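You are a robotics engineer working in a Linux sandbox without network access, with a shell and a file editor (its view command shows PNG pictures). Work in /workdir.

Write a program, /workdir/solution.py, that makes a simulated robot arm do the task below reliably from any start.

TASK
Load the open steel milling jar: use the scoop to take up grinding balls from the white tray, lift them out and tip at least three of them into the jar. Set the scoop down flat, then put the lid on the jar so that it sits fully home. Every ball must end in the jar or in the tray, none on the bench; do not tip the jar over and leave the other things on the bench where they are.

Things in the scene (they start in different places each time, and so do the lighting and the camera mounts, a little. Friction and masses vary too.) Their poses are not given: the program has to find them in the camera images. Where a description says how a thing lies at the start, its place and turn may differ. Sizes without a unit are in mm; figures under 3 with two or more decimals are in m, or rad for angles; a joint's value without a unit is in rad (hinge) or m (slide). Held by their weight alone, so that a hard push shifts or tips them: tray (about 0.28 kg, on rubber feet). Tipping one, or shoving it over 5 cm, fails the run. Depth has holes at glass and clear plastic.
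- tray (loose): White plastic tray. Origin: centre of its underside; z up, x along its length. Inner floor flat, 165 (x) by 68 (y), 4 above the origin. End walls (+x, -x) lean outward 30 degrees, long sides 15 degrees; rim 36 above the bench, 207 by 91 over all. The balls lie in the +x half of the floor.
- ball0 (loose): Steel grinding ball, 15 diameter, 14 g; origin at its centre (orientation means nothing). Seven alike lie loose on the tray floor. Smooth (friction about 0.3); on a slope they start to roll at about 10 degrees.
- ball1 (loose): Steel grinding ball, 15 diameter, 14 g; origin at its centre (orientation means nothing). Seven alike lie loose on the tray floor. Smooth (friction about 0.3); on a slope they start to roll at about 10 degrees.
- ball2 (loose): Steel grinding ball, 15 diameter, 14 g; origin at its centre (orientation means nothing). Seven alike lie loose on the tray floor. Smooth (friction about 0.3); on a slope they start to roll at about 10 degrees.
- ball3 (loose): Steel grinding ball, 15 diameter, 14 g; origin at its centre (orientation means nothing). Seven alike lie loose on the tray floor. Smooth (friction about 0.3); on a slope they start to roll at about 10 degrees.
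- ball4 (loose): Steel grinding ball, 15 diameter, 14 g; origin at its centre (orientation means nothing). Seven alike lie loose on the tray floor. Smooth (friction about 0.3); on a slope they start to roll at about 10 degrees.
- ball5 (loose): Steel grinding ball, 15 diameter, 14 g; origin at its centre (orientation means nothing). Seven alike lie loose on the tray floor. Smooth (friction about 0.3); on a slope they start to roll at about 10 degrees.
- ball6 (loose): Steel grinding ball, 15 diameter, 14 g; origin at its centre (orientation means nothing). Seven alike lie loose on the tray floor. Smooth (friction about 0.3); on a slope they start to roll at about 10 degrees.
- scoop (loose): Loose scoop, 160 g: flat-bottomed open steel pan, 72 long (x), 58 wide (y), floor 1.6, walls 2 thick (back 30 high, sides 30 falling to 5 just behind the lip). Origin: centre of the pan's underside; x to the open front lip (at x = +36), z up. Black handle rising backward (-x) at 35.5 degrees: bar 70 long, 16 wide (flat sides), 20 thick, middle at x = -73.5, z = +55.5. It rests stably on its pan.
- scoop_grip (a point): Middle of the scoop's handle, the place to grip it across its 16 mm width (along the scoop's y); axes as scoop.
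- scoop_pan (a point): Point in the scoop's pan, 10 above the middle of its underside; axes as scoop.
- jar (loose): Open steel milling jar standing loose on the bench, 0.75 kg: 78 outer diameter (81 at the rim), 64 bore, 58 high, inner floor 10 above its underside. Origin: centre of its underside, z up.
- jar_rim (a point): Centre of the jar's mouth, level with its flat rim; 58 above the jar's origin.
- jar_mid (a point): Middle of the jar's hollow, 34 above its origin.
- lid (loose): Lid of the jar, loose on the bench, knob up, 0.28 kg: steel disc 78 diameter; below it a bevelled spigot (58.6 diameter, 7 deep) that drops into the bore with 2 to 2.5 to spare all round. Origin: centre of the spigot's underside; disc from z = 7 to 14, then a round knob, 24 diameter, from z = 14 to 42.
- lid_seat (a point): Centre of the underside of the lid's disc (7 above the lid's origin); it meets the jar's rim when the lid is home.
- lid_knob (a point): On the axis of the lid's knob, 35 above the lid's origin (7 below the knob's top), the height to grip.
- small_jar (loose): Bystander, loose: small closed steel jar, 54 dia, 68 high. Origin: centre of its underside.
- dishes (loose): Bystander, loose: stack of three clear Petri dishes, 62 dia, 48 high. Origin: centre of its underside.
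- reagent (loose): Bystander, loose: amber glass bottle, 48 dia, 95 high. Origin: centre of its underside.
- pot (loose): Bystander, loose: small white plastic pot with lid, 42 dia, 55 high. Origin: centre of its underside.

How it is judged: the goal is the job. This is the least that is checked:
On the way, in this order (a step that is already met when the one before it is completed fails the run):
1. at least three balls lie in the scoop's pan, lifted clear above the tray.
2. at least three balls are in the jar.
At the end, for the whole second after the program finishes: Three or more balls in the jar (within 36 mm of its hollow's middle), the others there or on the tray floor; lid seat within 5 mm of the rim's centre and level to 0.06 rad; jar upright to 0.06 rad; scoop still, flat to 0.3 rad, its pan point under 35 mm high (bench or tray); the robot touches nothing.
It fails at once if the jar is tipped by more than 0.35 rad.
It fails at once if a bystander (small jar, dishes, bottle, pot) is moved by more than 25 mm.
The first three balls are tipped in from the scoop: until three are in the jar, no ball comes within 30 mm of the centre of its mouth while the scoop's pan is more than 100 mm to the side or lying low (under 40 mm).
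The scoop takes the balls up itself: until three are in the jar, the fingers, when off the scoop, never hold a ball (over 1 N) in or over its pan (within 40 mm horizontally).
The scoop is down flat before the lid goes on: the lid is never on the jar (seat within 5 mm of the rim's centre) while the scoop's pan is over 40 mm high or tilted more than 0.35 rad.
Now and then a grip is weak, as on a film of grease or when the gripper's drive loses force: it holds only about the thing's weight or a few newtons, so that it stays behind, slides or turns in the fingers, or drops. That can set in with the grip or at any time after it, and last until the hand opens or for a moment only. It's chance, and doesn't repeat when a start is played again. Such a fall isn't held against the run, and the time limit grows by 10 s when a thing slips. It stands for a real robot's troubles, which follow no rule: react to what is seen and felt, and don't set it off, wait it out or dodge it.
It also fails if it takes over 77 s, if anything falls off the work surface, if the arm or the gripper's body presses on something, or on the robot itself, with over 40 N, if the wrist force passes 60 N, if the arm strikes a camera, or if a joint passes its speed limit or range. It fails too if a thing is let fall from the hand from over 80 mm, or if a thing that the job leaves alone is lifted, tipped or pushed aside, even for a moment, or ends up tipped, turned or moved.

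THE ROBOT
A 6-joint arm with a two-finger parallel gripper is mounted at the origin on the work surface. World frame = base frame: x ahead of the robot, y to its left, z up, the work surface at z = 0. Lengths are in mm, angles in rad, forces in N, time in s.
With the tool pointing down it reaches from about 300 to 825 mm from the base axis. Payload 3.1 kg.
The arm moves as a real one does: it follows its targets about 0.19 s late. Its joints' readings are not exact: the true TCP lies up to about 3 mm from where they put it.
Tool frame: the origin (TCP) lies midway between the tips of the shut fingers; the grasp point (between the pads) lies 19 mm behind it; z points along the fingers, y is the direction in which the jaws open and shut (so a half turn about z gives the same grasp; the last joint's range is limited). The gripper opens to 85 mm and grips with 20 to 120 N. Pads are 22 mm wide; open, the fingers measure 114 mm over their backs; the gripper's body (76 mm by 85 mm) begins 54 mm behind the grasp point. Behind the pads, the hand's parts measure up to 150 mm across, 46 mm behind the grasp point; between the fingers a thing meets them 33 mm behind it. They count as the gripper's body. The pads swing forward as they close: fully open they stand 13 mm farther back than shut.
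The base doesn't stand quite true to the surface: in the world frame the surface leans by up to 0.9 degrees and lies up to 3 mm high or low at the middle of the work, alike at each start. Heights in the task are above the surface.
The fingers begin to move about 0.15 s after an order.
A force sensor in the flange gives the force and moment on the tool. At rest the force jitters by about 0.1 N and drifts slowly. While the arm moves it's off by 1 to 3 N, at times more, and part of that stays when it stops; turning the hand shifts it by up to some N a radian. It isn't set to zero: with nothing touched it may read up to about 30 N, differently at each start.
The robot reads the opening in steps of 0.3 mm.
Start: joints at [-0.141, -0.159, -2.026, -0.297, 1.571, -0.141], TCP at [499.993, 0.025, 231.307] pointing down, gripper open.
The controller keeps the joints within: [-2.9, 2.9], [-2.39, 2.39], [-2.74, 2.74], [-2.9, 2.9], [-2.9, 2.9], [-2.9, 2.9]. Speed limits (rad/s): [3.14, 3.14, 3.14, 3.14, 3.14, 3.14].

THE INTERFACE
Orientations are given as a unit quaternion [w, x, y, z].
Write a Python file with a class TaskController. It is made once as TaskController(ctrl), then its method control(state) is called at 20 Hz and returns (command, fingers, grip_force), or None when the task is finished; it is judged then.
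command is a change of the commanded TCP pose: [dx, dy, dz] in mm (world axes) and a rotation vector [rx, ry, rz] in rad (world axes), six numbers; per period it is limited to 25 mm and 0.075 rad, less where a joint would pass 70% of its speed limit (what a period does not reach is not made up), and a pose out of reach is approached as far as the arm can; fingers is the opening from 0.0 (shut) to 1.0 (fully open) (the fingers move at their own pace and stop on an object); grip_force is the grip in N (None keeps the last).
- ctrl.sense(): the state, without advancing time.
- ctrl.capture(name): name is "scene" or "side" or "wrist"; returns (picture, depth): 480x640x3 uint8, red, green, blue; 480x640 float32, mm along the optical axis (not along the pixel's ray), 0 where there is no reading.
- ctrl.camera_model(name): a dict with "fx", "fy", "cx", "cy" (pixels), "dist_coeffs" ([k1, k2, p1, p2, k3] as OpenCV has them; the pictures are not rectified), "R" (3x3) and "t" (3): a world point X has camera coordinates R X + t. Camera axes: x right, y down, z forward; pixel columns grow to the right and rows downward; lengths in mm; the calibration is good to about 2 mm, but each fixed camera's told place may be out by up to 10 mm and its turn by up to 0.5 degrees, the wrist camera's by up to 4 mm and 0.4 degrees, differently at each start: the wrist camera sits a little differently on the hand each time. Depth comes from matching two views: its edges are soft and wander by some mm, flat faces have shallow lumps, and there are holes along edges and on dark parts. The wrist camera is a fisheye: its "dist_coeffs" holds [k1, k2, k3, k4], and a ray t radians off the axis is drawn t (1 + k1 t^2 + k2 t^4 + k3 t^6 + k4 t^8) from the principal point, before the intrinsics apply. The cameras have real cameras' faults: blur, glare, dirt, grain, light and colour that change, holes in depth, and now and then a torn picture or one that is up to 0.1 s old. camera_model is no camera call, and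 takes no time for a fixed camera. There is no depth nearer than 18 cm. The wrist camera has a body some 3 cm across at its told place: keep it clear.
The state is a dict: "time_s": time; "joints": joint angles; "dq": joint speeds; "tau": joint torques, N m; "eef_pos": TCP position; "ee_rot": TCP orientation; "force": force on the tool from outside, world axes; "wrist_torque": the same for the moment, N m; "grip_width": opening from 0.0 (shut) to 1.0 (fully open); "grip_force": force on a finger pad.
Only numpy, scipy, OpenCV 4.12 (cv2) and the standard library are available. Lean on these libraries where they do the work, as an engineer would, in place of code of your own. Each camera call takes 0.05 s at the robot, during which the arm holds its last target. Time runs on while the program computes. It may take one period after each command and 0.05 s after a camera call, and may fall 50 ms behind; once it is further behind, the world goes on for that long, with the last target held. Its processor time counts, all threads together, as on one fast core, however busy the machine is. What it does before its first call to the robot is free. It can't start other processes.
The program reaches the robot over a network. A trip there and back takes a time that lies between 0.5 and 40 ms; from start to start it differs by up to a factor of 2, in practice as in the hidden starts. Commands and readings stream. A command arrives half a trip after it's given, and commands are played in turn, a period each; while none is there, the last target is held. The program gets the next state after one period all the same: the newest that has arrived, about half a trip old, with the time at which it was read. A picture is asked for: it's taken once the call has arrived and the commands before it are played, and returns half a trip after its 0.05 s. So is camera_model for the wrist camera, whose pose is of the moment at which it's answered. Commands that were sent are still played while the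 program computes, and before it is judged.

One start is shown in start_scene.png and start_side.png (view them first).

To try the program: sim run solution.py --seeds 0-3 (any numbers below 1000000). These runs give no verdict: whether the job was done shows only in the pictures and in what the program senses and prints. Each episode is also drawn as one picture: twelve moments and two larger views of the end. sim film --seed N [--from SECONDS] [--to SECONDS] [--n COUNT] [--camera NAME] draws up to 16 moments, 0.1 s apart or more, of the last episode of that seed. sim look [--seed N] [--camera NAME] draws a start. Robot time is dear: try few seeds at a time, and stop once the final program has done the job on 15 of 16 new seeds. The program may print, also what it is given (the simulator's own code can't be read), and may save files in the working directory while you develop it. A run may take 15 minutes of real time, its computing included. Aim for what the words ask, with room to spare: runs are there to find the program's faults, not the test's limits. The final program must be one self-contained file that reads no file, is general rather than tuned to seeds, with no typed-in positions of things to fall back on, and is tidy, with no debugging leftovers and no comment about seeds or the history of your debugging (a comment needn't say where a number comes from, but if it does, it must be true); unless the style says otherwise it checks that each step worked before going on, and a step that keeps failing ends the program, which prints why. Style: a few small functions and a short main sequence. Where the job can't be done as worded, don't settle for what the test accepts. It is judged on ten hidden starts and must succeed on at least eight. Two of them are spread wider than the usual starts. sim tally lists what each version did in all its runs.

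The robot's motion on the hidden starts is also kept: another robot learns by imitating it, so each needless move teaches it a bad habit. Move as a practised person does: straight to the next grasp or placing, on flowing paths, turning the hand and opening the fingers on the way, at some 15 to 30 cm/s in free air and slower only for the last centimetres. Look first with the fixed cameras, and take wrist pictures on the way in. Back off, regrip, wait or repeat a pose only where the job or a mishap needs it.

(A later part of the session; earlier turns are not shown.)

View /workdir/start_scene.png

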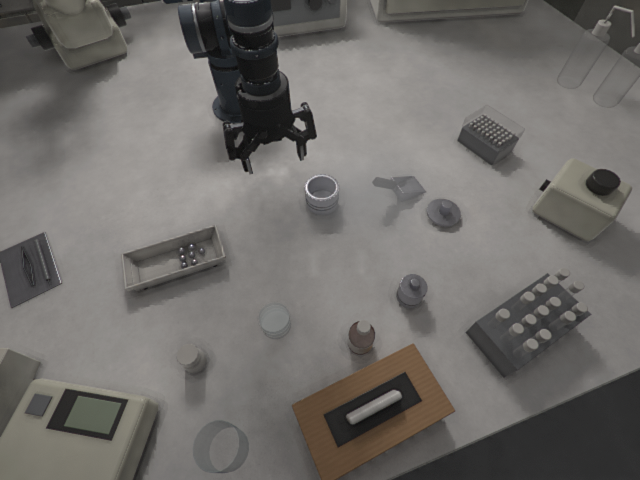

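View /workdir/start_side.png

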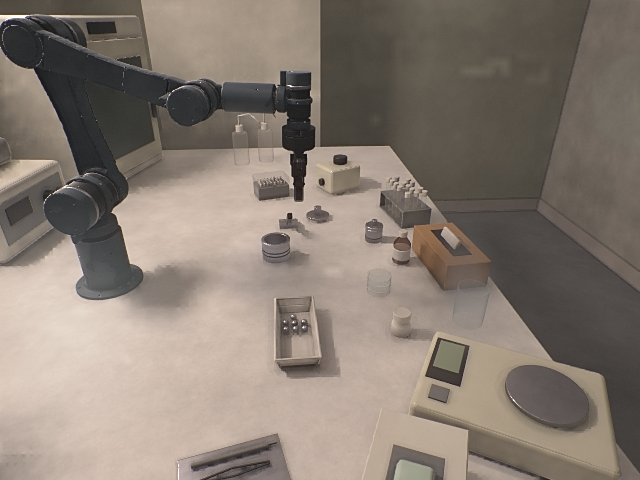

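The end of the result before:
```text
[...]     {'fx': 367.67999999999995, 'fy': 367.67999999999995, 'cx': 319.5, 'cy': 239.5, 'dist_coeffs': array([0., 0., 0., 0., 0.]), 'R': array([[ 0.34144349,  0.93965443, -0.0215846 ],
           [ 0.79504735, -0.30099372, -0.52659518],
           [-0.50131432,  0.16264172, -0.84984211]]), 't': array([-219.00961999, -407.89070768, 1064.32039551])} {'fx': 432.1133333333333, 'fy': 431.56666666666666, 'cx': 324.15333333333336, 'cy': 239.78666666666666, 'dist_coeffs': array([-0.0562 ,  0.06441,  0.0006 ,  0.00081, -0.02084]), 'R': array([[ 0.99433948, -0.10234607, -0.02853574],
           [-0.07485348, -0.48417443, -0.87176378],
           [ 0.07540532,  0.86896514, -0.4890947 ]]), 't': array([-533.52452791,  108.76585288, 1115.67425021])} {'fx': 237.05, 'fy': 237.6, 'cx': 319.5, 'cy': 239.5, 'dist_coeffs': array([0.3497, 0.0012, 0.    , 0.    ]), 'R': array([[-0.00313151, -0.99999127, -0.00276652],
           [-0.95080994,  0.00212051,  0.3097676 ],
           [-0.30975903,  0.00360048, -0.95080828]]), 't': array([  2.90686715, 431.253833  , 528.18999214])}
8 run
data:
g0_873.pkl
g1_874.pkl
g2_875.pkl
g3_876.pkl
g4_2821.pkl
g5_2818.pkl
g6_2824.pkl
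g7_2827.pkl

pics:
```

```bash
cd /workdir; cat > dev/v.py <<'E'
import pickle,glob,cv2,numpy as np
fs=sorted(glob.glob('data/g*.pkl'))
D=[pickle.load(open(f,'rb')) for f in fs]
for f,d in zip(fs,D): print(f,d['st']['force'], -d['scene_m']['R'].T@d['scene_m']['t'], -d['side_m']['R'].T@d['side_m']['t'],-d['wrist_m']['R'].T@d['wrist_m']['t'])
for n in ('scene','wrist'):
    im=[d[n][0][0][...,::-1] for d in D]
    cv2.imwrite(f'pics/all_{n}.png',np.vstack([np.hstack(im[i:i+3] + [np.zeros_like(im[0])]*(3-len(im[i:i+3]))) for i in (0,3,6)]))
def cloud(dep,m,n):
    u,v=np.meshgrid(np.arange(640.),np.arange(480.))
    K=np.array([[m['fx'],0,m['cx']],[0,m['fy'],m['cy']],[0,0,1]])
    p=np.stack([u,v],-1).reshape(-1,1,2)
    r=cv2.fisheye.undistortPoints(p,K,m['dist_coeffs']) if n=='wrist' else cv2.undistortPoints(p,K,m['dist_coeffs'])
    r=np.concatenate([r.reshape(480,640,2),np.ones((480,640,1))],-1)
    return (r*dep[...,None]-m['t'])@m['R']
d=D[0]; rows=[]
for n in ('scene','side','wrist'):
    P=cloud(d[n][0][1],d[n+'_m'],n)
    h=cv2.applyColorMap(np.clip((P[...,2]+15)*3,0,255).astype(np.uint8),cv2.COLORMAP_TURBO); h[d[n][0][1]==0]=0
    rows.append(np.hstack([d[n][0][0][...,::-1],h]))
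cv2.imwrite('pics/h.png',np.vstack(rows))
E
python3 dev/v.py
```

View /workdir/pics/all_scene.png

View /workdir/pics/all_wrist.png

View /workdir/pics/h.png

```text
data/g0_873.pkl [3.4152353 0.1294378 0.5985828] [958.08146747 -81.19044187 709.76411066] [ 453.33195671 -941.84441843  604.77017013] [5.73666228e+02 9.39758840e-02 3.68630423e+02]
data/g1_874.pkl [ -0.29014615  -2.48921152 -10.24872263] [957.55108554 -66.66415189 708.10157762] [ 471.04126283 -948.98604028  639.54599366] [5.73670176e+02 8.71357469e-02 3.68626285e+02]
data/g2_875.pkl [  3.84604116   7.10266287 -11.87849706] [939.58129632 -75.91870755 726.41807249] [ 473.86700088 -969.55052937  602.31410118] [5.73665496e+02 9.95805080e-02 3.68631941e+02]
data/g3_876.pkl [ 0.97774233 -6.97753416 -3.06859886] [943.97419466 -96.45327647 684.33872289] [ 473.59145078 -955.53550765  617.11825239] [5.73665089e+02 9.29115771e-02 3.68629433e+02]
data/g4_2821.pkl [ 1.50492165 -8.31034427 -1.6684609 ] [947.77273081 -85.70324773 710.66883807] [ 454.43989329 -959.18572212  624.86765344] [5.73670523e+02 8.96152457e-02 3.68628144e+02]
data/g5_2818.pkl [-8.66211725 -0.85472149 -2.54529785] [955.2346711  -57.29947183 712.67385773] [ 489.08560296 -983.9547723   631.91997016] [5.73663553e+02 9.31628805e-02 3.68629303e+02]
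data/g6_2824.pkl [-3.58807374  9.54372819  1.0384619 ] [942.16033953 -78.40361964 718.39952821] [ 472.4285724  -965.12211981  618.70052626] [5.73664890e+02 9.34527832e-02 3.68629781e+02]
data/g7_2827.pkl [ 2.02386659 -6.68548049  0.70586612] [932.63089602 -90.08208596 684.9837786 ] [ 454.51823222 -971.42451836  625.26398179] [5.73661153e+02 9.06280805e-02 3.68626993e+02]
```

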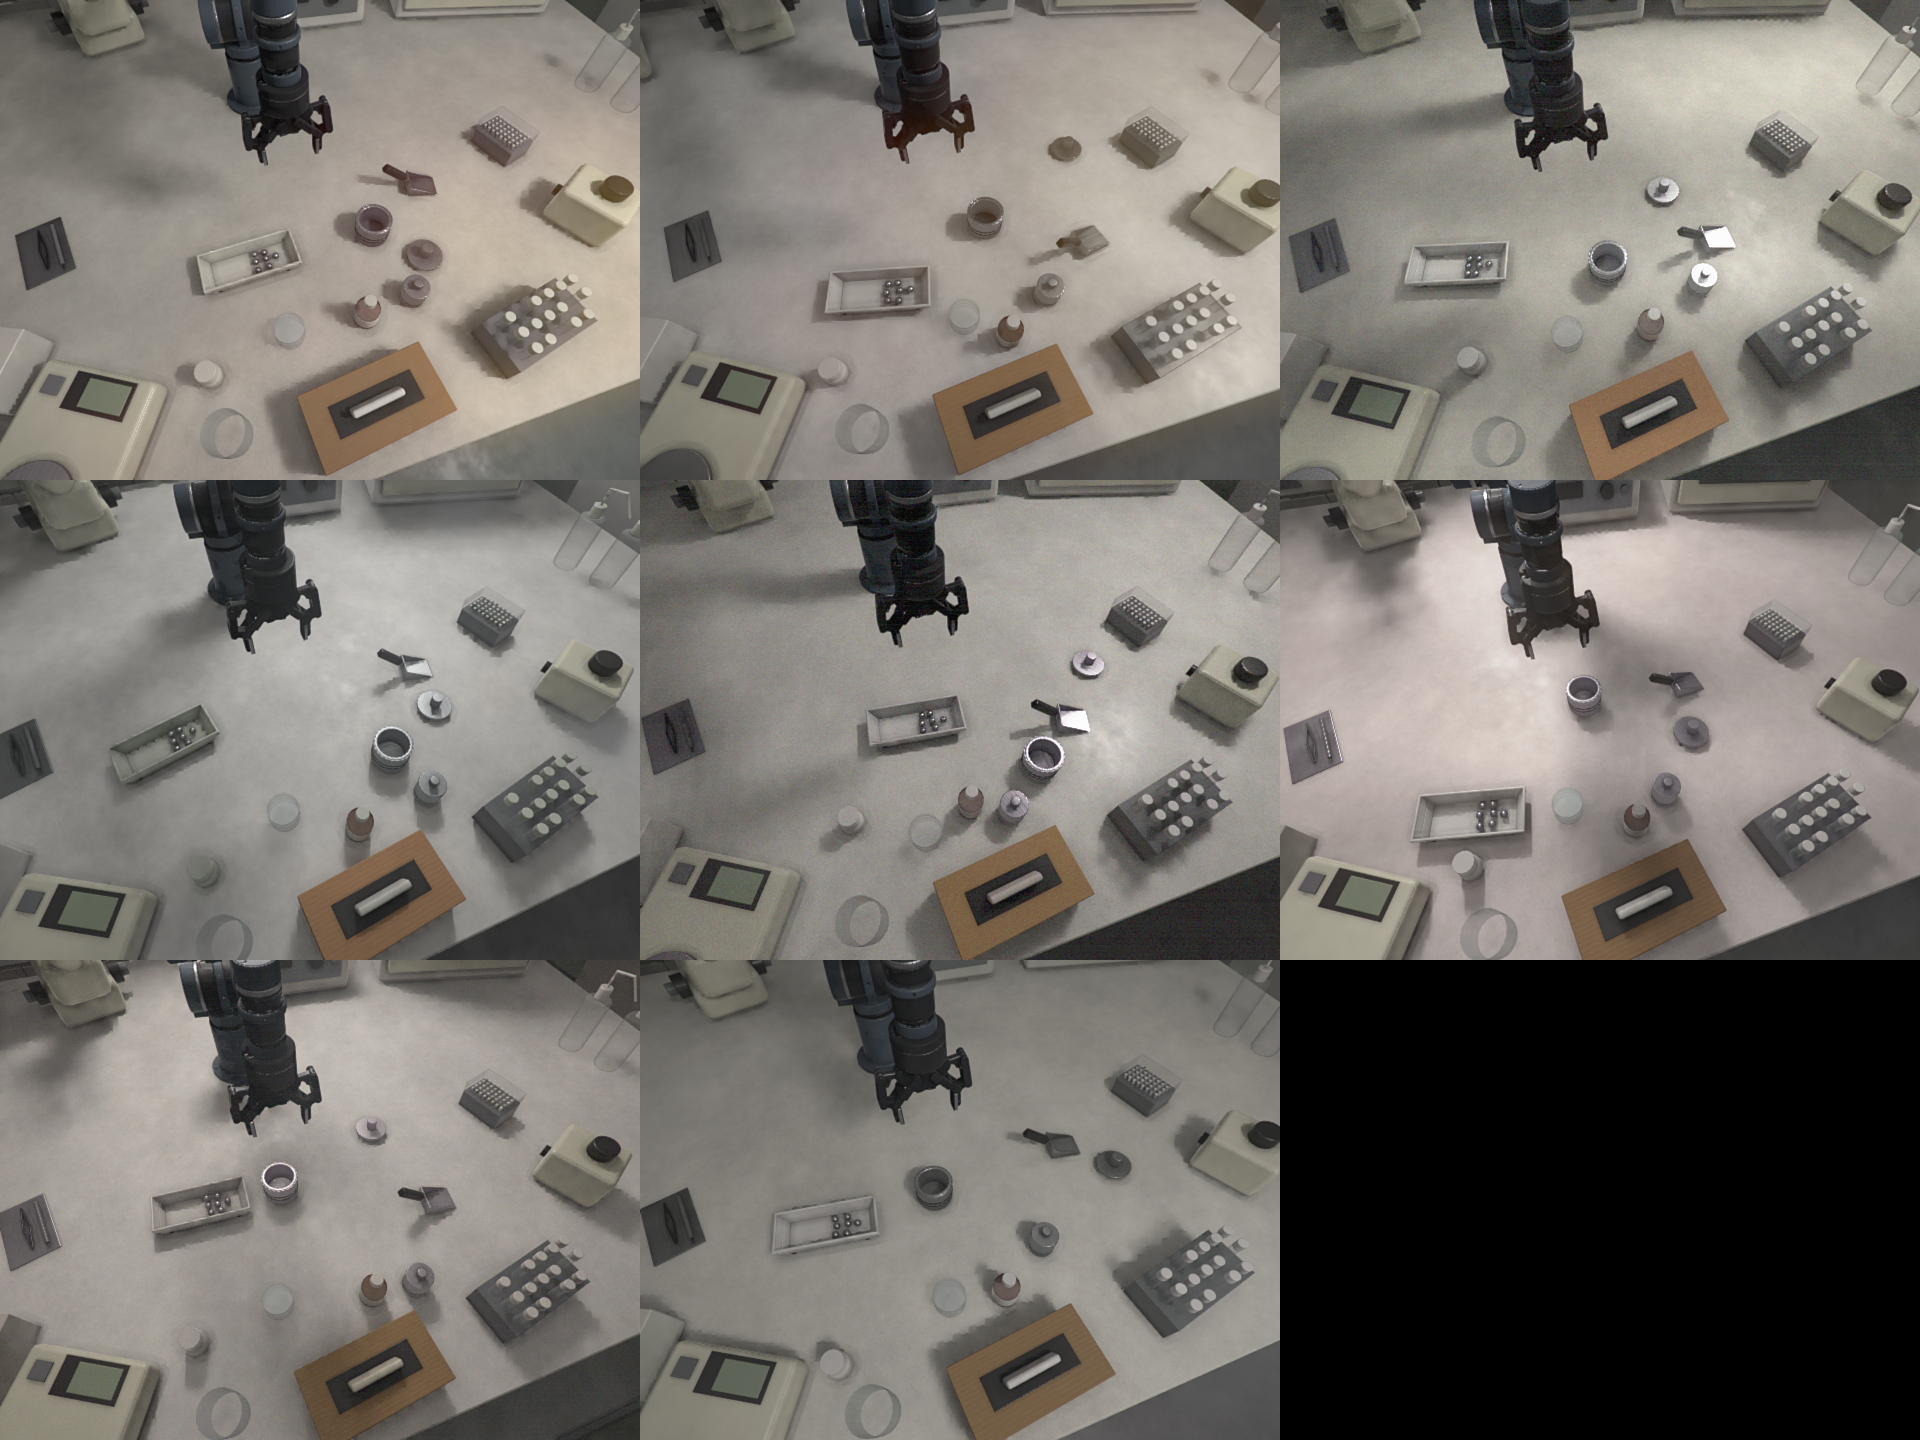

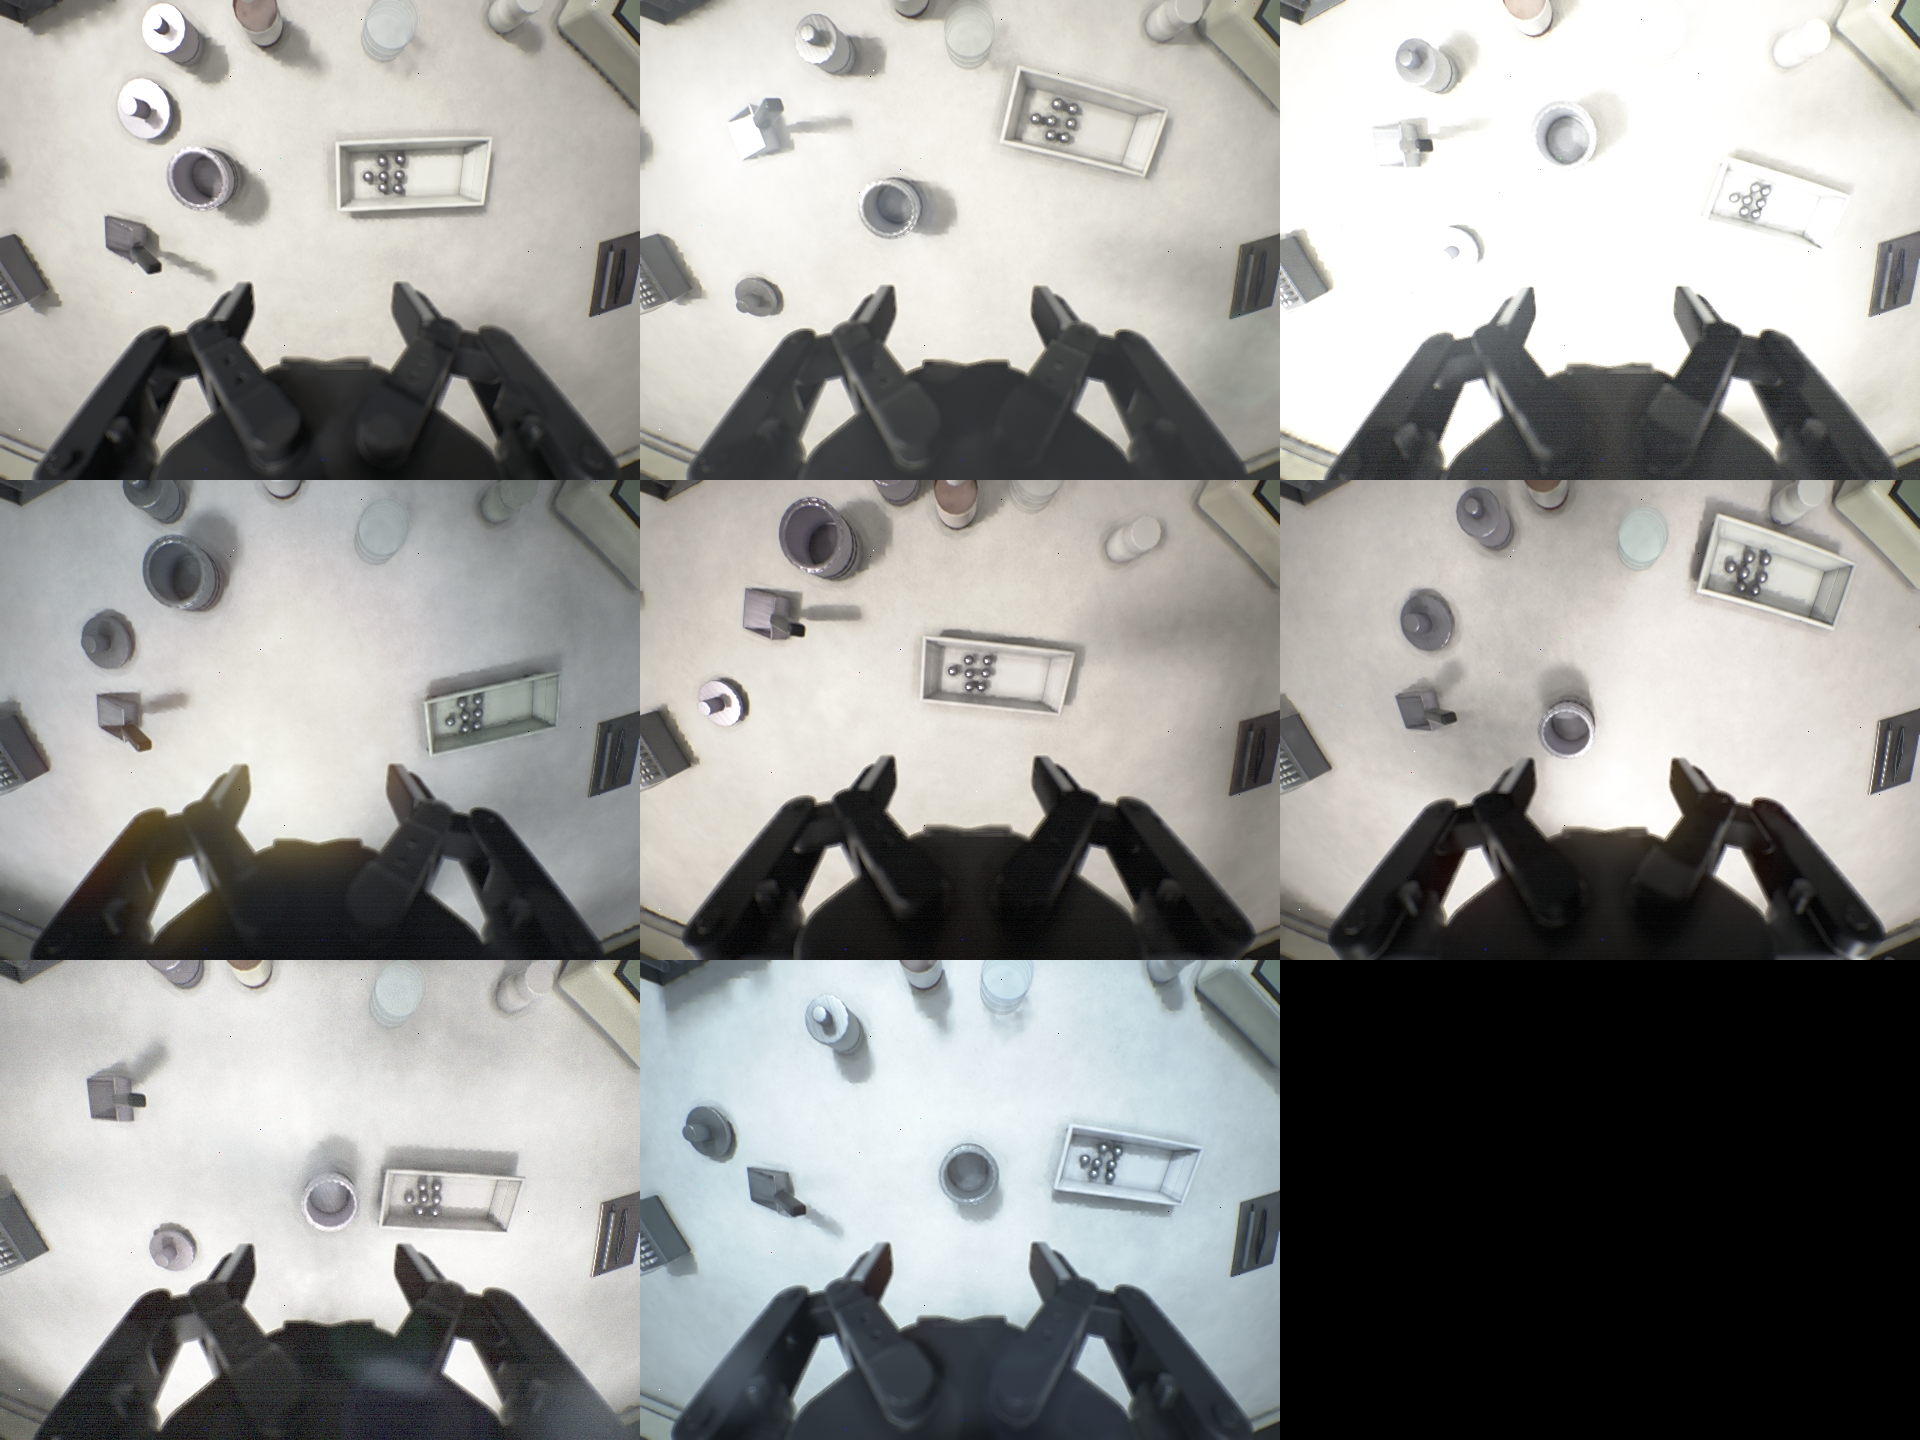

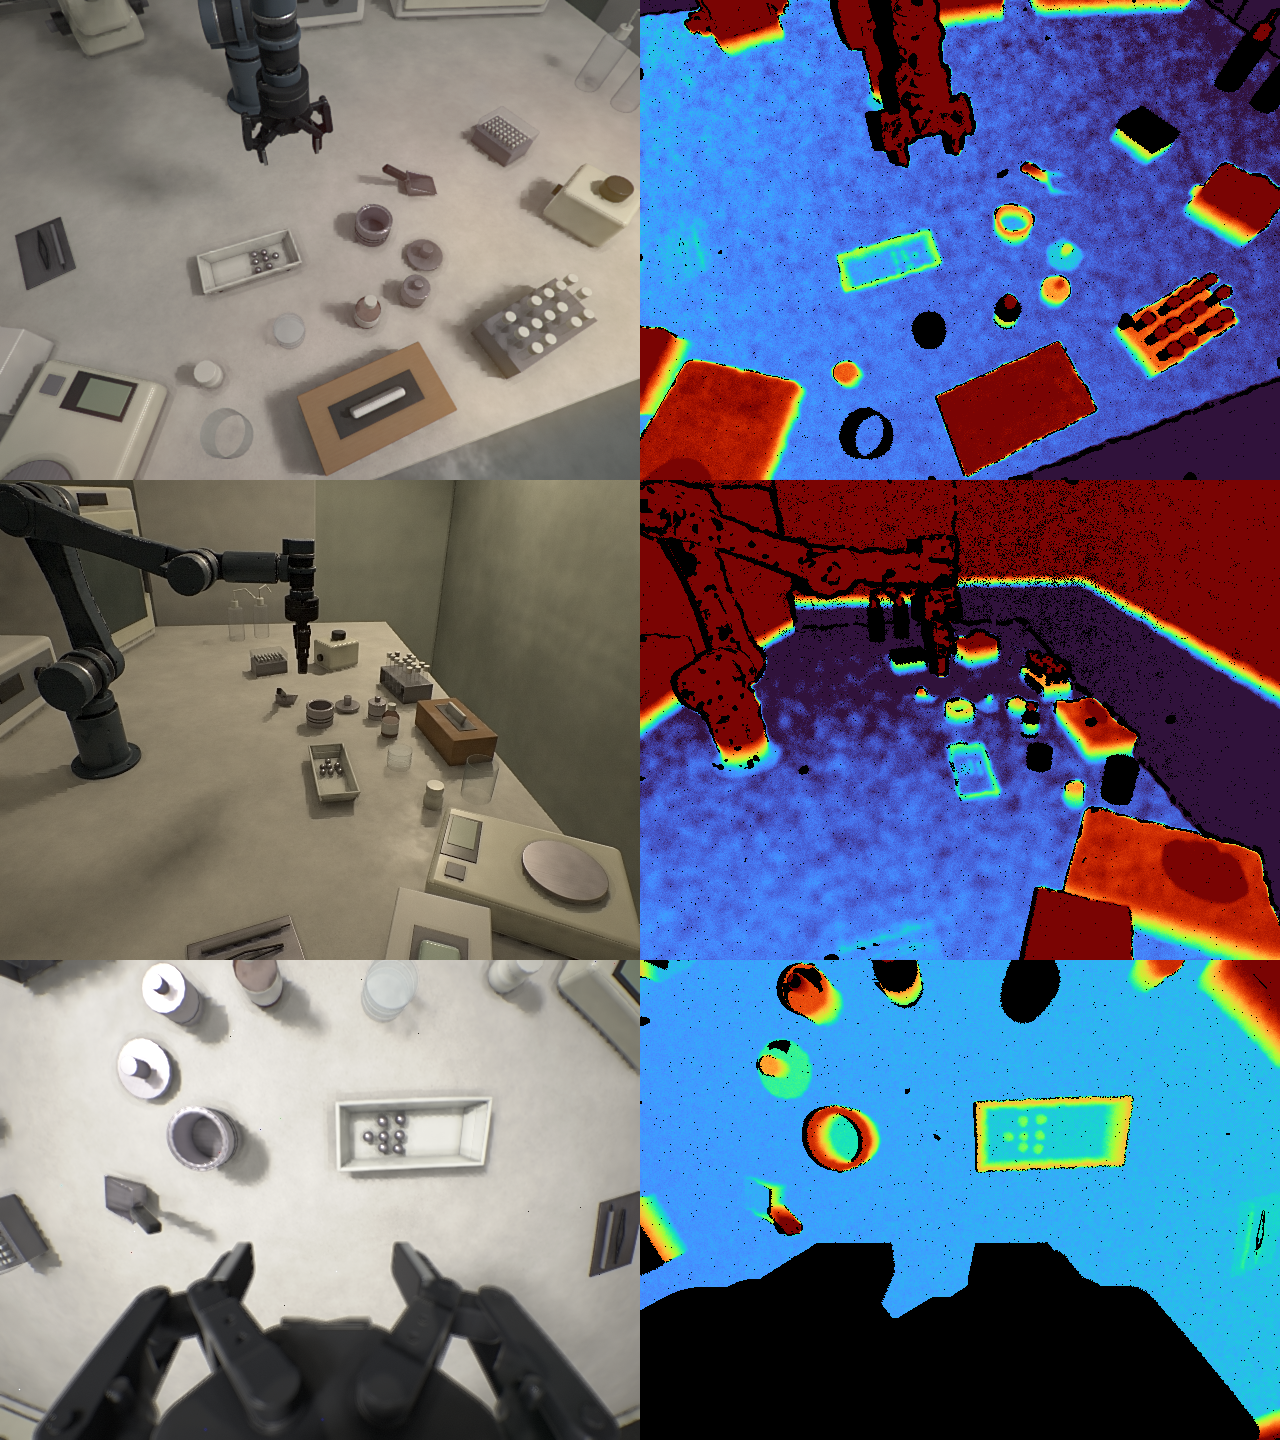

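```bash
cd /workdir; cat > dev/move.py <<'E'
import numpy as np, pickle, time, os
from scipy.spatial.transform import Rotation as Ro
class TaskController:
    def __init__(s, ctrl):
        s.c=ctrl; s.g=s.run(); s.log=[]; s.pics=[]
    def control(s, st):
        s.st=st
        r=next(s.g,None)
        if r is None: pickle.dump((s.log,s.pics),open('/workdir/data/move.pkl','wb'))
        else: s.log.append((st,s.p.copy(),s.R.as_quat(),r))
        return r
    def go(s,p,R,T,f=1.):
        p0,R0=s.p.copy(),s.R; w=(R*R0.inv()).as_rotvec(); n=int(T*20)
        for i in range(1,n+1):
            u=i/n; u=u**3*(10-15*u+6*u*u)
            pn=p0+u*(np.array(p)-p0); Rn=Ro.from_rotvec(w*u)*R0
            c=np.r_[pn-s.p,(Rn*s.R.inv()).as_rotvec()]; s.p,s.R=pn,Rn
            yield c,f,None
        for i in range(14): yield np.zeros(6),f,None
        s.pics.append((s.st,s.c.capture('wrist'),s.c.camera_model('wrist')))
    def run(s):
        s.p=s.st['eef_pos'].copy(); s.R=Ro.from_quat(s.st['ee_rot'],scalar_first=True)
        H=lambda yaw,tilt: Ro.from_euler('ZY',[yaw,-tilt],degrees=True)*Ro.from_euler('x',np.pi)
        yield from s.go(s.p,s.R,0.1)
        yield from s.go([480,130,170],H(90,30),2.2,.5)
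        yield from s.go([520,20,160],H(90,0),1.2,.2)
        yield from s.go([560,-230,140],H(90,20),1.6,.2)
        yield from s.go([520,-300,160],H(105,40),1.2,0)
        yield from s.go([620,100,160],H(50,-10),2.4,1)
        yield from s.go([420,100,160],H(0,0),1.6,1)
E
sim run dev/move.py --seeds 3
cat > dev/an.py <<'E'
import pickle,numpy as np,cv2
from scipy.spatial.transform import Rotation as Ro
np.set_printoptions(precision=3,suppress=True,linewidth=200)
log,pics=pickle.load(open('data/move.pkl','rb'))
for i,(st,p,q,r) in enumerate(log):
    if i%3==0: print('%.3f'%st['time_s'],p,st['eef_pos']-p,(Ro.from_quat(st['ee_rot'],scalar_first=True)*Ro.from_quat(q).inv()).as_rotvec(),st['force'],st['wrist_torque'],'%.2f'%st['grip_width'],st['grip_force'])
for st,im,m in pics:
    R=Ro.from_quat(st['ee_rot'],scalar_first=True).as_matrix()
    print(st['joints'],R.T@(-m['R'].T@m['t']-st['eef_pos']),Ro.from_matrix(R.T@m['R'].T).as_rotvec())
im=[np.vstack([p[1][0][...,::-1],cv2.applyColorMap(np.clip((p[1][1]-150),0,255).astype(np.uint8),cv2.COLORMAP_TURBO)]) for p in pics]
cv2.imwrite('pics/m.png',np.hstack(im[1:4]))
E
python3 dev/an.py
```

View /workdir/pics/m.png

```text
seed 3: ran (16.86 s)
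  peaks (forces smoothed over 0.04 s; joint_speed as a share of its limit): {'wrist_N': 2.41, 'joint_speed': 0.49}
seed 3 drawn, picture: /workdir/pics/film_9_3.png
1 run
0.000 [496.054  -0.158 226.044] [0. 0. 0.] [0. 0. 0.] [3.415 0.129 0.599] [-0.003 -0.048  0.01 ] 1.00 0.0
0.150 [496.054  -0.158 226.044] [-0.001 -0.007  0.039] [-0. -0. -0.] [3.324 0.071 0.526] [-0.004 -0.047  0.007] 1.00 0.0
0.300 [496.054  -0.158 226.044] [-0.002  0.008  0.047] [-0. -0.  0.] [3.259 0.237 0.577] [ 0.003 -0.048  0.011] 1.00 0.0
0.450 [496.054  -0.158 226.044] [ 0.001 -0.006  0.053] [-0. -0. -0.] [3.201 0.158 0.559] [ 0.004 -0.045  0.003] 1.00 0.0
0.600 [496.054  -0.158 226.044] [-0.001  0.001  0.052] [-0. -0.  0.] [3.231 0.219 0.614] [-0.004 -0.045  0.001] 1.00 0.0
0.750 [496.054  -0.158 226.044] [-0.001 -0.     0.052] [-0. -0.  0.] [3.265 0.121 0.648] [-0.007 -0.045  0.007] 1.00 0.0
0.950 [496.009   0.214 225.884] [ 0.046 -0.37   0.213] [-0.001  0.001 -0.004] [3.304 0.004 0.678] [ 0.005 -0.045  0.008] 1.00 0.0
1.100 [495.726   2.504 224.898] [ 0.393 -2.675  1.221] [-0.009  0.008 -0.031] [3.436 0.107 0.397] [-0.002 -0.05   0.011] 0.86 0.0
1.250 [495.068   7.843 222.599] [ 3.954 -7.511  7.432] [-0.023  0.01  -0.076] [ 3.341 -0.057  0.589] [-0.001 -0.054  0.006] 0.60 0.0
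1.400 [493.985  16.622 218.819] [  5.269 -12.379  10.465] [-0.038  0.023 -0.133] [ 3.659 -0.361  0.099] [-0.016 -0.025 -0.006] 0.50 0.0
1.550 [492.503  28.636 213.645] [  5.943 -17.384  12.619] [-0.053  0.04  -0.192] [ 3.446 -0.774  0.231] [-0.021 -0.005 -0.003] 0.50 0.0
1.700 [490.704  43.219 207.366] [  6.409 -22.671  14.34 ] [-0.069  0.055 -0.243] [ 3.18  -0.058  1.206] [-0.051  0.018 -0.004] 0.50 0.0
1.850 [488.71   59.382 200.407] [  6.823 -25.295  15.514] [-0.076  0.066 -0.279] [ 2.96  -0.889  0.722] [-0.096  0.025 -0.009] 0.50 0.0
2.000 [486.666  75.953 193.272] [  6.92  -25.788  15.927] [-0.079  0.072 -0.293] [2.344 0.108 1.11 ] [-0.131  0.045 -0.022] 0.50 0.0
2.150 [484.722  91.713 186.486] [  6.87  -24.578  17.814] [-0.076  0.068 -0.287] [1.716 0.092 1.397] [-0.168  0.072 -0.021] 0.50 0.0
2.300 [483.017 105.537 180.534] [  6.635 -22.494  17.565] [-0.068  0.061 -0.261] [ 2.65  -0.318  0.609] [-0.23   0.061 -0.02 ] 0.50 0.0
2.450 [481.662 116.527 175.801] [  7.651 -20.218  17.289] [-0.055  0.044 -0.22 ] [ 1.903 -0.27   1.031] [-0.242  0.037 -0.025] 0.50 0.0
2.600 [480.721 124.155 172.517] [  5.189 -16.119  12.254] [-0.039  0.035 -0.166] [2.056 0.098 0.34 ] [-0.276  0.03  -0.028] 0.50 0.0
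2.750 [480.197 128.401 170.689] [  3.365 -10.962   8.374] [-0.022  0.022 -0.106] [ 1.876 -0.288  0.549] [-0.31   0.016 -0.021] 0.50 0.0
2.900 [480.014 129.886 170.049] [ 2.84  -6.443  6.492] [-0.007  0.007 -0.053] [ 1.572 -0.507  0.385] [-0.325  0.01  -0.022] 0.50 0.0
3.050 [480. 130. 170.] [ 2.835 -2.982  5.555] [ 0.005 -0.002 -0.018] [ 1.487 -0.496  0.608] [-0.329  0.01  -0.022] 0.50 0.0
3.200 [480. 130. 170.] [ 3.428 -1.119  5.375] [ 0.01  -0.005 -0.005] [ 1.687 -0.539  0.654] [-0.336 -0.001 -0.027] 0.50 0.0
3.350 [480. 130. 170.] [ 3.693 -0.325  5.212] [ 0.012 -0.005 -0.001] [ 1.306 -0.715  0.579] [-0.337  0.003 -0.014] 0.50 0.0
3.500 [480. 130. 170.] [ 3.817 -0.     5.174] [ 0.013 -0.004 -0.   ] [ 1.278 -0.803  0.498] [-0.339  0.    -0.018] 0.50 0.0
3.650 [480. 130. 170.] [3.878 0.124 5.19 ] [ 0.014 -0.004  0.   ] [ 1.245 -0.894  0.59 ] [-0.347  0.007 -0.018] 0.50 0.0
3.850 [480.204 129.44  169.949] [3.711 0.734 5.276] [ 0.016 -0.004  0.   ] [ 1.11  -0.821  0.563] [-0.342 -0.004 -0.018] 0.50 0.0
4.000 [482.581 122.903 169.355] [1.508 7.253 6.016] [ 0.048 -0.004  0.   ] [ 1.27  -0.532  0.533] [-0.339  0.008 -0.022] 0.43 0.0
4.150 [488.395 106.914 167.901] [-2.897 19.362  7.052] [ 0.105 -0.005  0.002] [ 1.409 -0.098  0.168] [-0.317  0.011 -0.008] 0.20 0.0
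4.300 [496.889  83.554 165.778] [-7.206 31.132  7.945] [ 0.161 -0.006  0.004] [1.529 0.189 0.852] [-0.279  0.009 -0.015] 0.20 0.0
4.450 [506.135  58.128 163.466] [-10.19   37.563   7.64 ] [ 0.191 -0.002  0.005] [0.775 0.103 1.21 ] [-0.231  0.001 -0.009] 0.20 0.0
4.600 [513.911  36.745 161.522] [-10.115  35.442   6.527] [0.181 0.002 0.005] [1.498 0.415 0.94 ] [-0.159 -0.007 -0.017] 0.20 0.0
4.750 [518.58   23.904 160.355] [-6.495 25.566  5.627] [0.134 0.003 0.006] [ 1.803 -0.052  0.077] [-0.112 -0.018 -0.018] 0.20 0.0
4.900 [519.973  20.075 160.007] [-1.819 12.654  4.54 ] [0.073 0.003 0.006] [ 0.973  0.229 -0.203] [-0.06  -0.018 -0.013] 0.20 0.0
5.050 [520.  20. 160.] [1.595 4.039 4.252] [0.032 0.001 0.005] [ 1.889 -0.223 -0.16 ] [-0.028 -0.023 -0.022] 0.20 0.0
5.200 [520.  20. 160.] [3.11 1.2  4.75] [ 0.019 -0.001  0.004] [ 1.427  0.125 -0.256] [-0.009 -0.015 -0.008] 0.20 0.0
5.350 [520.  20. 160.] [3.595 0.48  5.021] [ 0.015 -0.002  0.003] [ 1.644  0.426 -0.224] [-0.005 -0.007 -0.012] 0.20 0.0
5.500 [520.  20. 160.] [3.78  0.287 5.151] [ 0.014 -0.003  0.003] [ 1.383  0.173 -0.241] [-0.006 -0.005 -0.012] 0.20 0.0
5.650 [520.  20. 160.] [3.86  0.227 5.207] [ 0.014 -0.003  0.003] [ 1.72   0.278 -0.133] [-0.007 -0.009 -0.009] 0.20 0.0
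5.858 [520.285  18.219 159.858] [3.623 1.986 5.38 ] [ 0.012 -0.004  0.002] [ 1.671  0.183 -0.127] [-0.006 -0.013 -0.014] 0.20 0.0
6.008 [521.951   7.808 159.025] [ 2.067 12.38   6.155] [-0.003 -0.003  0.002] [ 1.52   0.673 -0.118] [ 0.02  -0.01  -0.012] 0.20 0.0
6.158 [525.567 -14.794 157.216] [-0.447 33.886  7.566] [-0.024 -0.004  0.013] [1.093 1.064 0.272] [ 0.043  0.02  -0.005] 0.20 0.0
6.308 [531.008 -48.802 154.496] [-1.886 48.641  9.732] [-0.047 -0.008  0.008] [0.788 1.231 0.077] [ 0.009 -0.002 -0.013] 0.20 0.0
6.458 [537.662 -90.39  151.169] [-3.303 61.382 11.129] [-0.067 -0.009  0.006] [1.867 0.365 0.422] [-0.012 -0.    -0.019] 0.20 0.0
6.608 [ 544.639 -133.993  147.681] [-4.273 66.45  11.409] [-0.082 -0.006  0.006] [1.9   0.702 1.13 ] [-0.072 -0.001 -0.016] 0.20 0.0
6.758 [ 550.978 -173.614  144.511] [-3.665 64.058 11.108] [-0.079 -0.005  0.005] [2.259 0.783 0.452] [-0.129 -0.012 -0.014] 0.20 0.0
6.908 [ 555.859 -204.121  142.07 ] [-2.126 52.723 10.102] [-0.065 -0.004  0.004] [ 2.018 -0.229  0.279] [-0.169 -0.011 -0.016] 0.20 0.0
7.058 [ 558.809 -222.559  140.595] [-1.571 30.894  8.542] [-0.043 -0.004 -0.006] [ 1.258 -2.287  0.659] [-0.349  0.048 -0.004] 0.20 0.0
7.208 [ 559.911 -229.445  140.044] [ 0.779 13.433  6.879] [-0.018 -0.005 -0.006] [ 1.726 -0.529  0.261] [-0.282  0.012 -0.018] 0.20 0.0
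7.358 [ 560. -230.  140.] [2.465 2.073 5.644] [ 0.001 -0.005 -0.004] [ 1.147 -0.657 -0.023] [-0.269  0.003 -0.012] 0.20 0.0
7.508 [ 560. -230.  140.] [ 3.488 -0.185  5.378] [ 0.01  -0.005 -0.001] [ 1.312 -0.285 -0.076] [-0.249  0.001 -0.019] 0.20 0.0
7.658 [ 560. -230.  140.] [ 3.887 -0.074  5.4  ] [ 0.012 -0.005  0.   ] [ 1.411 -0.23   0.336] [-0.248 -0.001 -0.016] 0.20 0.0
7.808 [ 560. -230.  140.] [3.943 0.025 5.369] [ 0.013 -0.004  0.001] [ 1.188 -0.265  0.395] [-0.241 -0.001 -0.021] 0.20 0.0
7.958 [ 560. -230.  140.] [3.943 0.088 5.326] [ 0.014 -0.004  0.001] [ 1.419 -0.267  0.338] [-0.243  0.001 -0.017] 0.20 0.0
8.158 [ 559.796 -230.356  140.102] [4.136 0.481 5.184] [ 0.012 -0.004 -0.   ] [ 1.397 -0.147  0.197] [-0.241 -0.002 -0.02 ] 0.20 0.0
8.308 [ 557.419 -234.516  141.29 ] [6.492 4.813 4.029] [-0.007 -0.007 -0.014] [ 1.339 -0.037  0.465] [-0.23  -0.009 -0.016] 0.13 0.0
8.458 [ 551.605 -244.691  144.198] [11.447 14.082  1.75 ] [-0.045 -0.011 -0.04 ] [1.155 0.082 0.434] [-0.244  0.002 -0.013] 0.00 0.0
8.608 [ 543.111 -259.557  148.445] [17.71  25.839 -0.485] [-0.082 -0.016 -0.06 ] [2.464 1.605 0.129] [-0.165 -0.069 -0.038] 0.00 0.0
8.758 [ 533.865 -275.737  153.068] [19.913 28.416 -1.796] [-0.102 -0.017 -0.076] [1.548 0.252 0.305] [-0.298 -0.039 -0.019] 0.00 0.0
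8.908 [ 526.089 -289.344  156.955] [19.396 26.309 -1.491] [-0.096 -0.014 -0.071] [ 1.358 -0.602  0.358] [-0.34  -0.054 -0.016] 0.00 0.0
9.058 [ 521.42  -297.515  159.29 ] [15.284 18.395  0.261] [-0.065 -0.01  -0.051] [1.741 0.409 0.547] [-0.381 -0.08  -0.017] 0.00 0.0
9.208 [ 520.027 -299.952  159.986] [8.111 5.683 2.61 ] [-0.023 -0.005 -0.031] [ 0.162 -2.167  0.914] [-0.508 -0.039  0.044] 0.00 0.0
9.358 [ 520. -300.  160.] [5.634 1.793 4.293] [ 0.006 -0.003 -0.012] [ 0.876 -0.777  0.598] [-0.449 -0.092 -0.004] 0.00 0.0
9.508 [ 520. -300.  160.] [4.554 0.672 5.03 ] [ 0.013 -0.002 -0.004] [ 1.612 -0.552  0.725] [-0.433 -0.107 -0.021] 0.00 0.0
9.658 [ 520. -300.  160.] [4.242 0.481 5.299] [ 0.015 -0.001 -0.001] [ 1.521 -0.444  0.718] [-0.426 -0.111 -0.023] 0.00 0.0
9.808 [ 520. -300.  160.] [4.125 0.416 5.332] [ 0.015 -0.001 -0.001] [ 1.394 -0.602  0.659] [-0.426 -0.107 -0.018] 0.00 0.0
9.958 [ 520. -300.  160.] [4.074 0.378 5.311] [ 0.015 -0.001 -0.001] [ 1.364 -0.511  0.721] [-0.427 -0.111 -0.014] 0.00 0.0
10.158 [ 520.222 -299.113  160.   ] [ 3.819 -0.534  5.28 ] [ 0.017 -0.001  0.002] [ 1.546 -0.381  0.751] [-0.426 -0.108 -0.01 ] 0.00 0.0
10.308 [ 521.605 -293.579  160.   ] [ 2.437 -6.065  5.281] [ 0.029 -0.004  0.014] [ 1.393 -0.633  0.752] [-0.418 -0.105 -0.016] 0.16 0.0
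10.458 [ 524.877 -280.492  160.   ] [ -1.379 -18.241   2.775] [ 0.052 -0.005  0.032] [ 0.055 -1.479  0.45 ] [-0.475 -0.091  0.014] 0.42 0.0
10.608 [ 530.352 -258.594  160.   ] [ -4.442 -30.753   3.26 ] [ 0.077 -0.011  0.06 ] [ 1.348 -1.585  0.482] [-0.423 -0.097 -0.014] 0.68 0.0
10.758 [ 538.001 -227.998  160.   ] [ -7.429 -44.179   3.542] [ 0.105 -0.018  0.089] [ 1.063 -0.858 -0.166] [-0.415 -0.086 -0.003] 0.92 0.0
10.908 [ 547.521 -189.917  160.   ] [ -9.871 -56.521   3.914] [ 0.13  -0.024  0.117] [ 0.976 -1.309  0.897] [-0.382 -0.069 -0.009] 1.00 0.0
11.058 [ 558.403 -146.389  160.   ] [-10.984 -65.516   4.514] [ 0.153 -0.031  0.138] [ 0.896 -0.256  1.551] [-0.34  -0.065 -0.015] 1.00 0.0
11.208 [ 570. -100.  160.] [-12.059 -71.4     4.653] [ 0.165 -0.033  0.153] [ 1.781 -0.445  1.2  ] [-0.293 -0.049 -0.012] 1.00 0.0
11.358 [581.597 -53.611 160.   ] [-12.346 -73.002   4.669] [ 0.169 -0.034  0.158] [ 1.327 -0.128  1.357] [-0.228 -0.037 -0.015] 1.00 0.0
11.508 [592.479 -10.083 160.   ] [-11.783 -70.289   4.655] [ 0.163 -0.032  0.154] [1.987 0.331 0.433] [-0.153 -0.05  -0.021] 1.00 0.0
11.658 [601.999  27.998 160.   ] [-10.348 -63.566   6.924] [ 0.148 -0.034  0.139] [ 2.478 -0.648  1.061] [-0.086 -0.061 -0.022] 1.00 0.0
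11.808 [609.648  58.594 160.   ] [-11.295 -50.897   4.209] [ 0.127 -0.024  0.12 ] [ 0.574  0.497 -1.304] [-0.029 -0.042 -0.007] 1.00 0.0
11.958 [615.123  80.492 160.   ] [ -6.484 -33.071   6.583] [ 0.106 -0.03   0.099] [ 2.474  0.349 -0.211] [-0.022 -0.081 -0.008] 1.00 0.0
12.108 [618.395  93.579 160.   ] [ -3.744 -20.013   6.251] [ 0.077 -0.024  0.069] [2.489 0.593 0.532] [ 0.07  -0.08  -0.013] 1.00 0.0
12.258 [619.778  99.113 160.   ] [-0.989 -7.704  6.224] [ 0.049 -0.019  0.041] [2.311 0.444 0.884] [ 0.084 -0.091 -0.018] 1.00 0.0
12.408 [620. 100. 160.] [1.18  0.503 6.194] [ 0.027 -0.016  0.021] [2.276 0.264 0.293] [ 0.111 -0.085 -0.011] 1.00 0.0
12.558 [620. 100. 160.] [2.826 1.619 5.808] [ 0.015 -0.013  0.009] [ 2.224  0.515 -0.098] [ 0.108 -0.086 -0.006] 1.00 0.0
12.708 [620. 100. 160.] [3.52  0.951 5.436] [ 0.011 -0.012  0.005] [ 2.014  0.213 -0.351] [ 0.086 -0.09  -0.009] 1.00 0.0
12.858 [620. 100. 160.] [3.752 0.698 5.286] [ 0.01  -0.012  0.004] [ 1.877  0.32  -0.166] [ 0.088 -0.082 -0.001] 1.00 0.0
13.008 [620. 100. 160.] [3.837 0.583 5.246] [ 0.009 -0.011  0.003] [ 1.95  0.34 -0.13] [ 0.092 -0.082 -0.009] 1.00 0.0
13.158 [619.942 100.    160.   ] [3.929 0.521 5.241] [ 0.009 -0.011  0.004] [ 1.784  0.41  -0.303] [ 0.09  -0.086 -0.   ] 1.00 0.0
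13.358 [616.79 100.   160.  ] [7.091 0.496 5.249] [ 0.007 -0.009  0.017] [ 1.928  0.412 -0.185] [ 0.093 -0.085 -0.004] 1.00 0.0
13.508 [605.333 100.    160.   ] [18.26   0.44   5.102] [ 0.002 -0.     0.059] [3.427 0.915 0.539] [ 0.114 -0.163  0.001] 1.00 0.0
13.658 [583.999 100.    160.   ] [30.807 -0.325  3.332] [-0.005  0.014  0.117] [3.011 0.492 0.217] [ 0.098 -0.122 -0.006] 1.00 0.0
13.808 [554.341 100.    160.   ] [44.351 -1.215  4.276] [-0.011  0.023  0.174] [ 2.704 -0.241  0.193] [ 0.087 -0.116 -0.008] 1.00 0.0
13.958 [520. 100. 160.] [53.986 -2.64   5.002] [-0.017  0.029  0.211] [2.644 0.129 0.568] [ 0.067 -0.112 -0.005] 1.00 0.0
14.108 [485.659 100.    160.   ] [57.205 -3.596  5.832] [-0.02   0.03   0.222] [2.118 0.902 0.078] [ 0.064 -0.083 -0.005] 1.00 0.0
14.258 [456.001 100.    160.   ] [53.108 -3.333  6.584] [-0.021  0.026  0.205] [ 2.762  0.336 -0.653] [ 0.042 -0.053 -0.002] 1.00 0.0
14.408 [434.667 100.    160.   ] [42.861 -3.111  7.029] [-0.019  0.017  0.161] [3.326 0.014 0.135] [ 0.021 -0.028 -0.001] 1.00 0.0
14.558 [423.21 100.   160.  ] [29.03  -2.898  7.118] [-0.015  0.005  0.101] [ 2.984 -0.585 -0.235] [ 0.008 -0.014 -0.003] 1.00 0.0
14.708 [420.058 100.    160.   ] [15.757 -2.759  6.993] [-0.01  -0.006  0.043] [2.664 0.129 0.11 ] [ 0.009 -0.001  0.002] 1.00 0.0
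14.858 [420. 100. 160.] [ 8.023 -2.529  6.521] [-0.006 -0.012  0.01 ] [ 3.435 -0.584  0.298] [ 0.001 -0.016  0.005] 1.00 0.0
15.008 [420. 100. 160.] [ 5.437 -2.383  5.761] [-0.005 -0.014 -0.   ] [ 3.114 -0.348 -0.132] [-0.001 -0.017  0.006] 1.00 0.0
15.158 [420. 100. 160.] [ 4.562 -1.446  5.414] [-0.004 -0.014 -0.001] [ 3.548 -0.337  0.368] [ 0.01  -0.02   0.001] 1.00 0.0
15.308 [420. 100. 160.] [ 4.174 -0.524  5.301] [-0.004 -0.014  0.001] [ 3.283 -0.154  0.161] [ 0.002 -0.027  0.004] 1.00 0.0
15.458 [420. 100. 160.] [ 4.009 -0.03   5.275] [-0.004 -0.014  0.002] [ 3.535 -0.323  0.1  ] [ 0.004 -0.031  0.006] 1.00 0.0
[-0.143 -0.159 -2.033 -0.289  1.572 -0.141] [  75.629   -0.955 -143.593] [-0.237 -0.236  1.559]
[-0.123 -0.107 -2.211 -0.464  2.104 -1.714] [  75.639   -0.943 -143.6  ] [-0.237 -0.236  1.559]
[-0.102  0.002 -2.082 -0.515  1.585 -1.676] [  75.626   -0.943 -143.602] [-0.237 -0.236  1.559]
[-0.616  0.339 -1.656 -0.211  1.867 -2.22 ] [  75.639   -0.948 -143.58 ] [-0.237 -0.236  1.559]
[-0.769  0.613 -1.088  0.506  1.917 -2.718] [  75.628   -0.945 -143.583] [-0.237 -0.236  1.559]
[ 0.091  0.36  -1.592 -0.27   1.456 -0.778] [  75.628   -0.941 -143.59 ] [-0.237 -0.236  1.559]
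[ 0.072 -0.293 -2.339 -0.489  1.566  0.07 ] [  75.607   -1.02  -143.591] [-0.237 -0.236  1.559]
```

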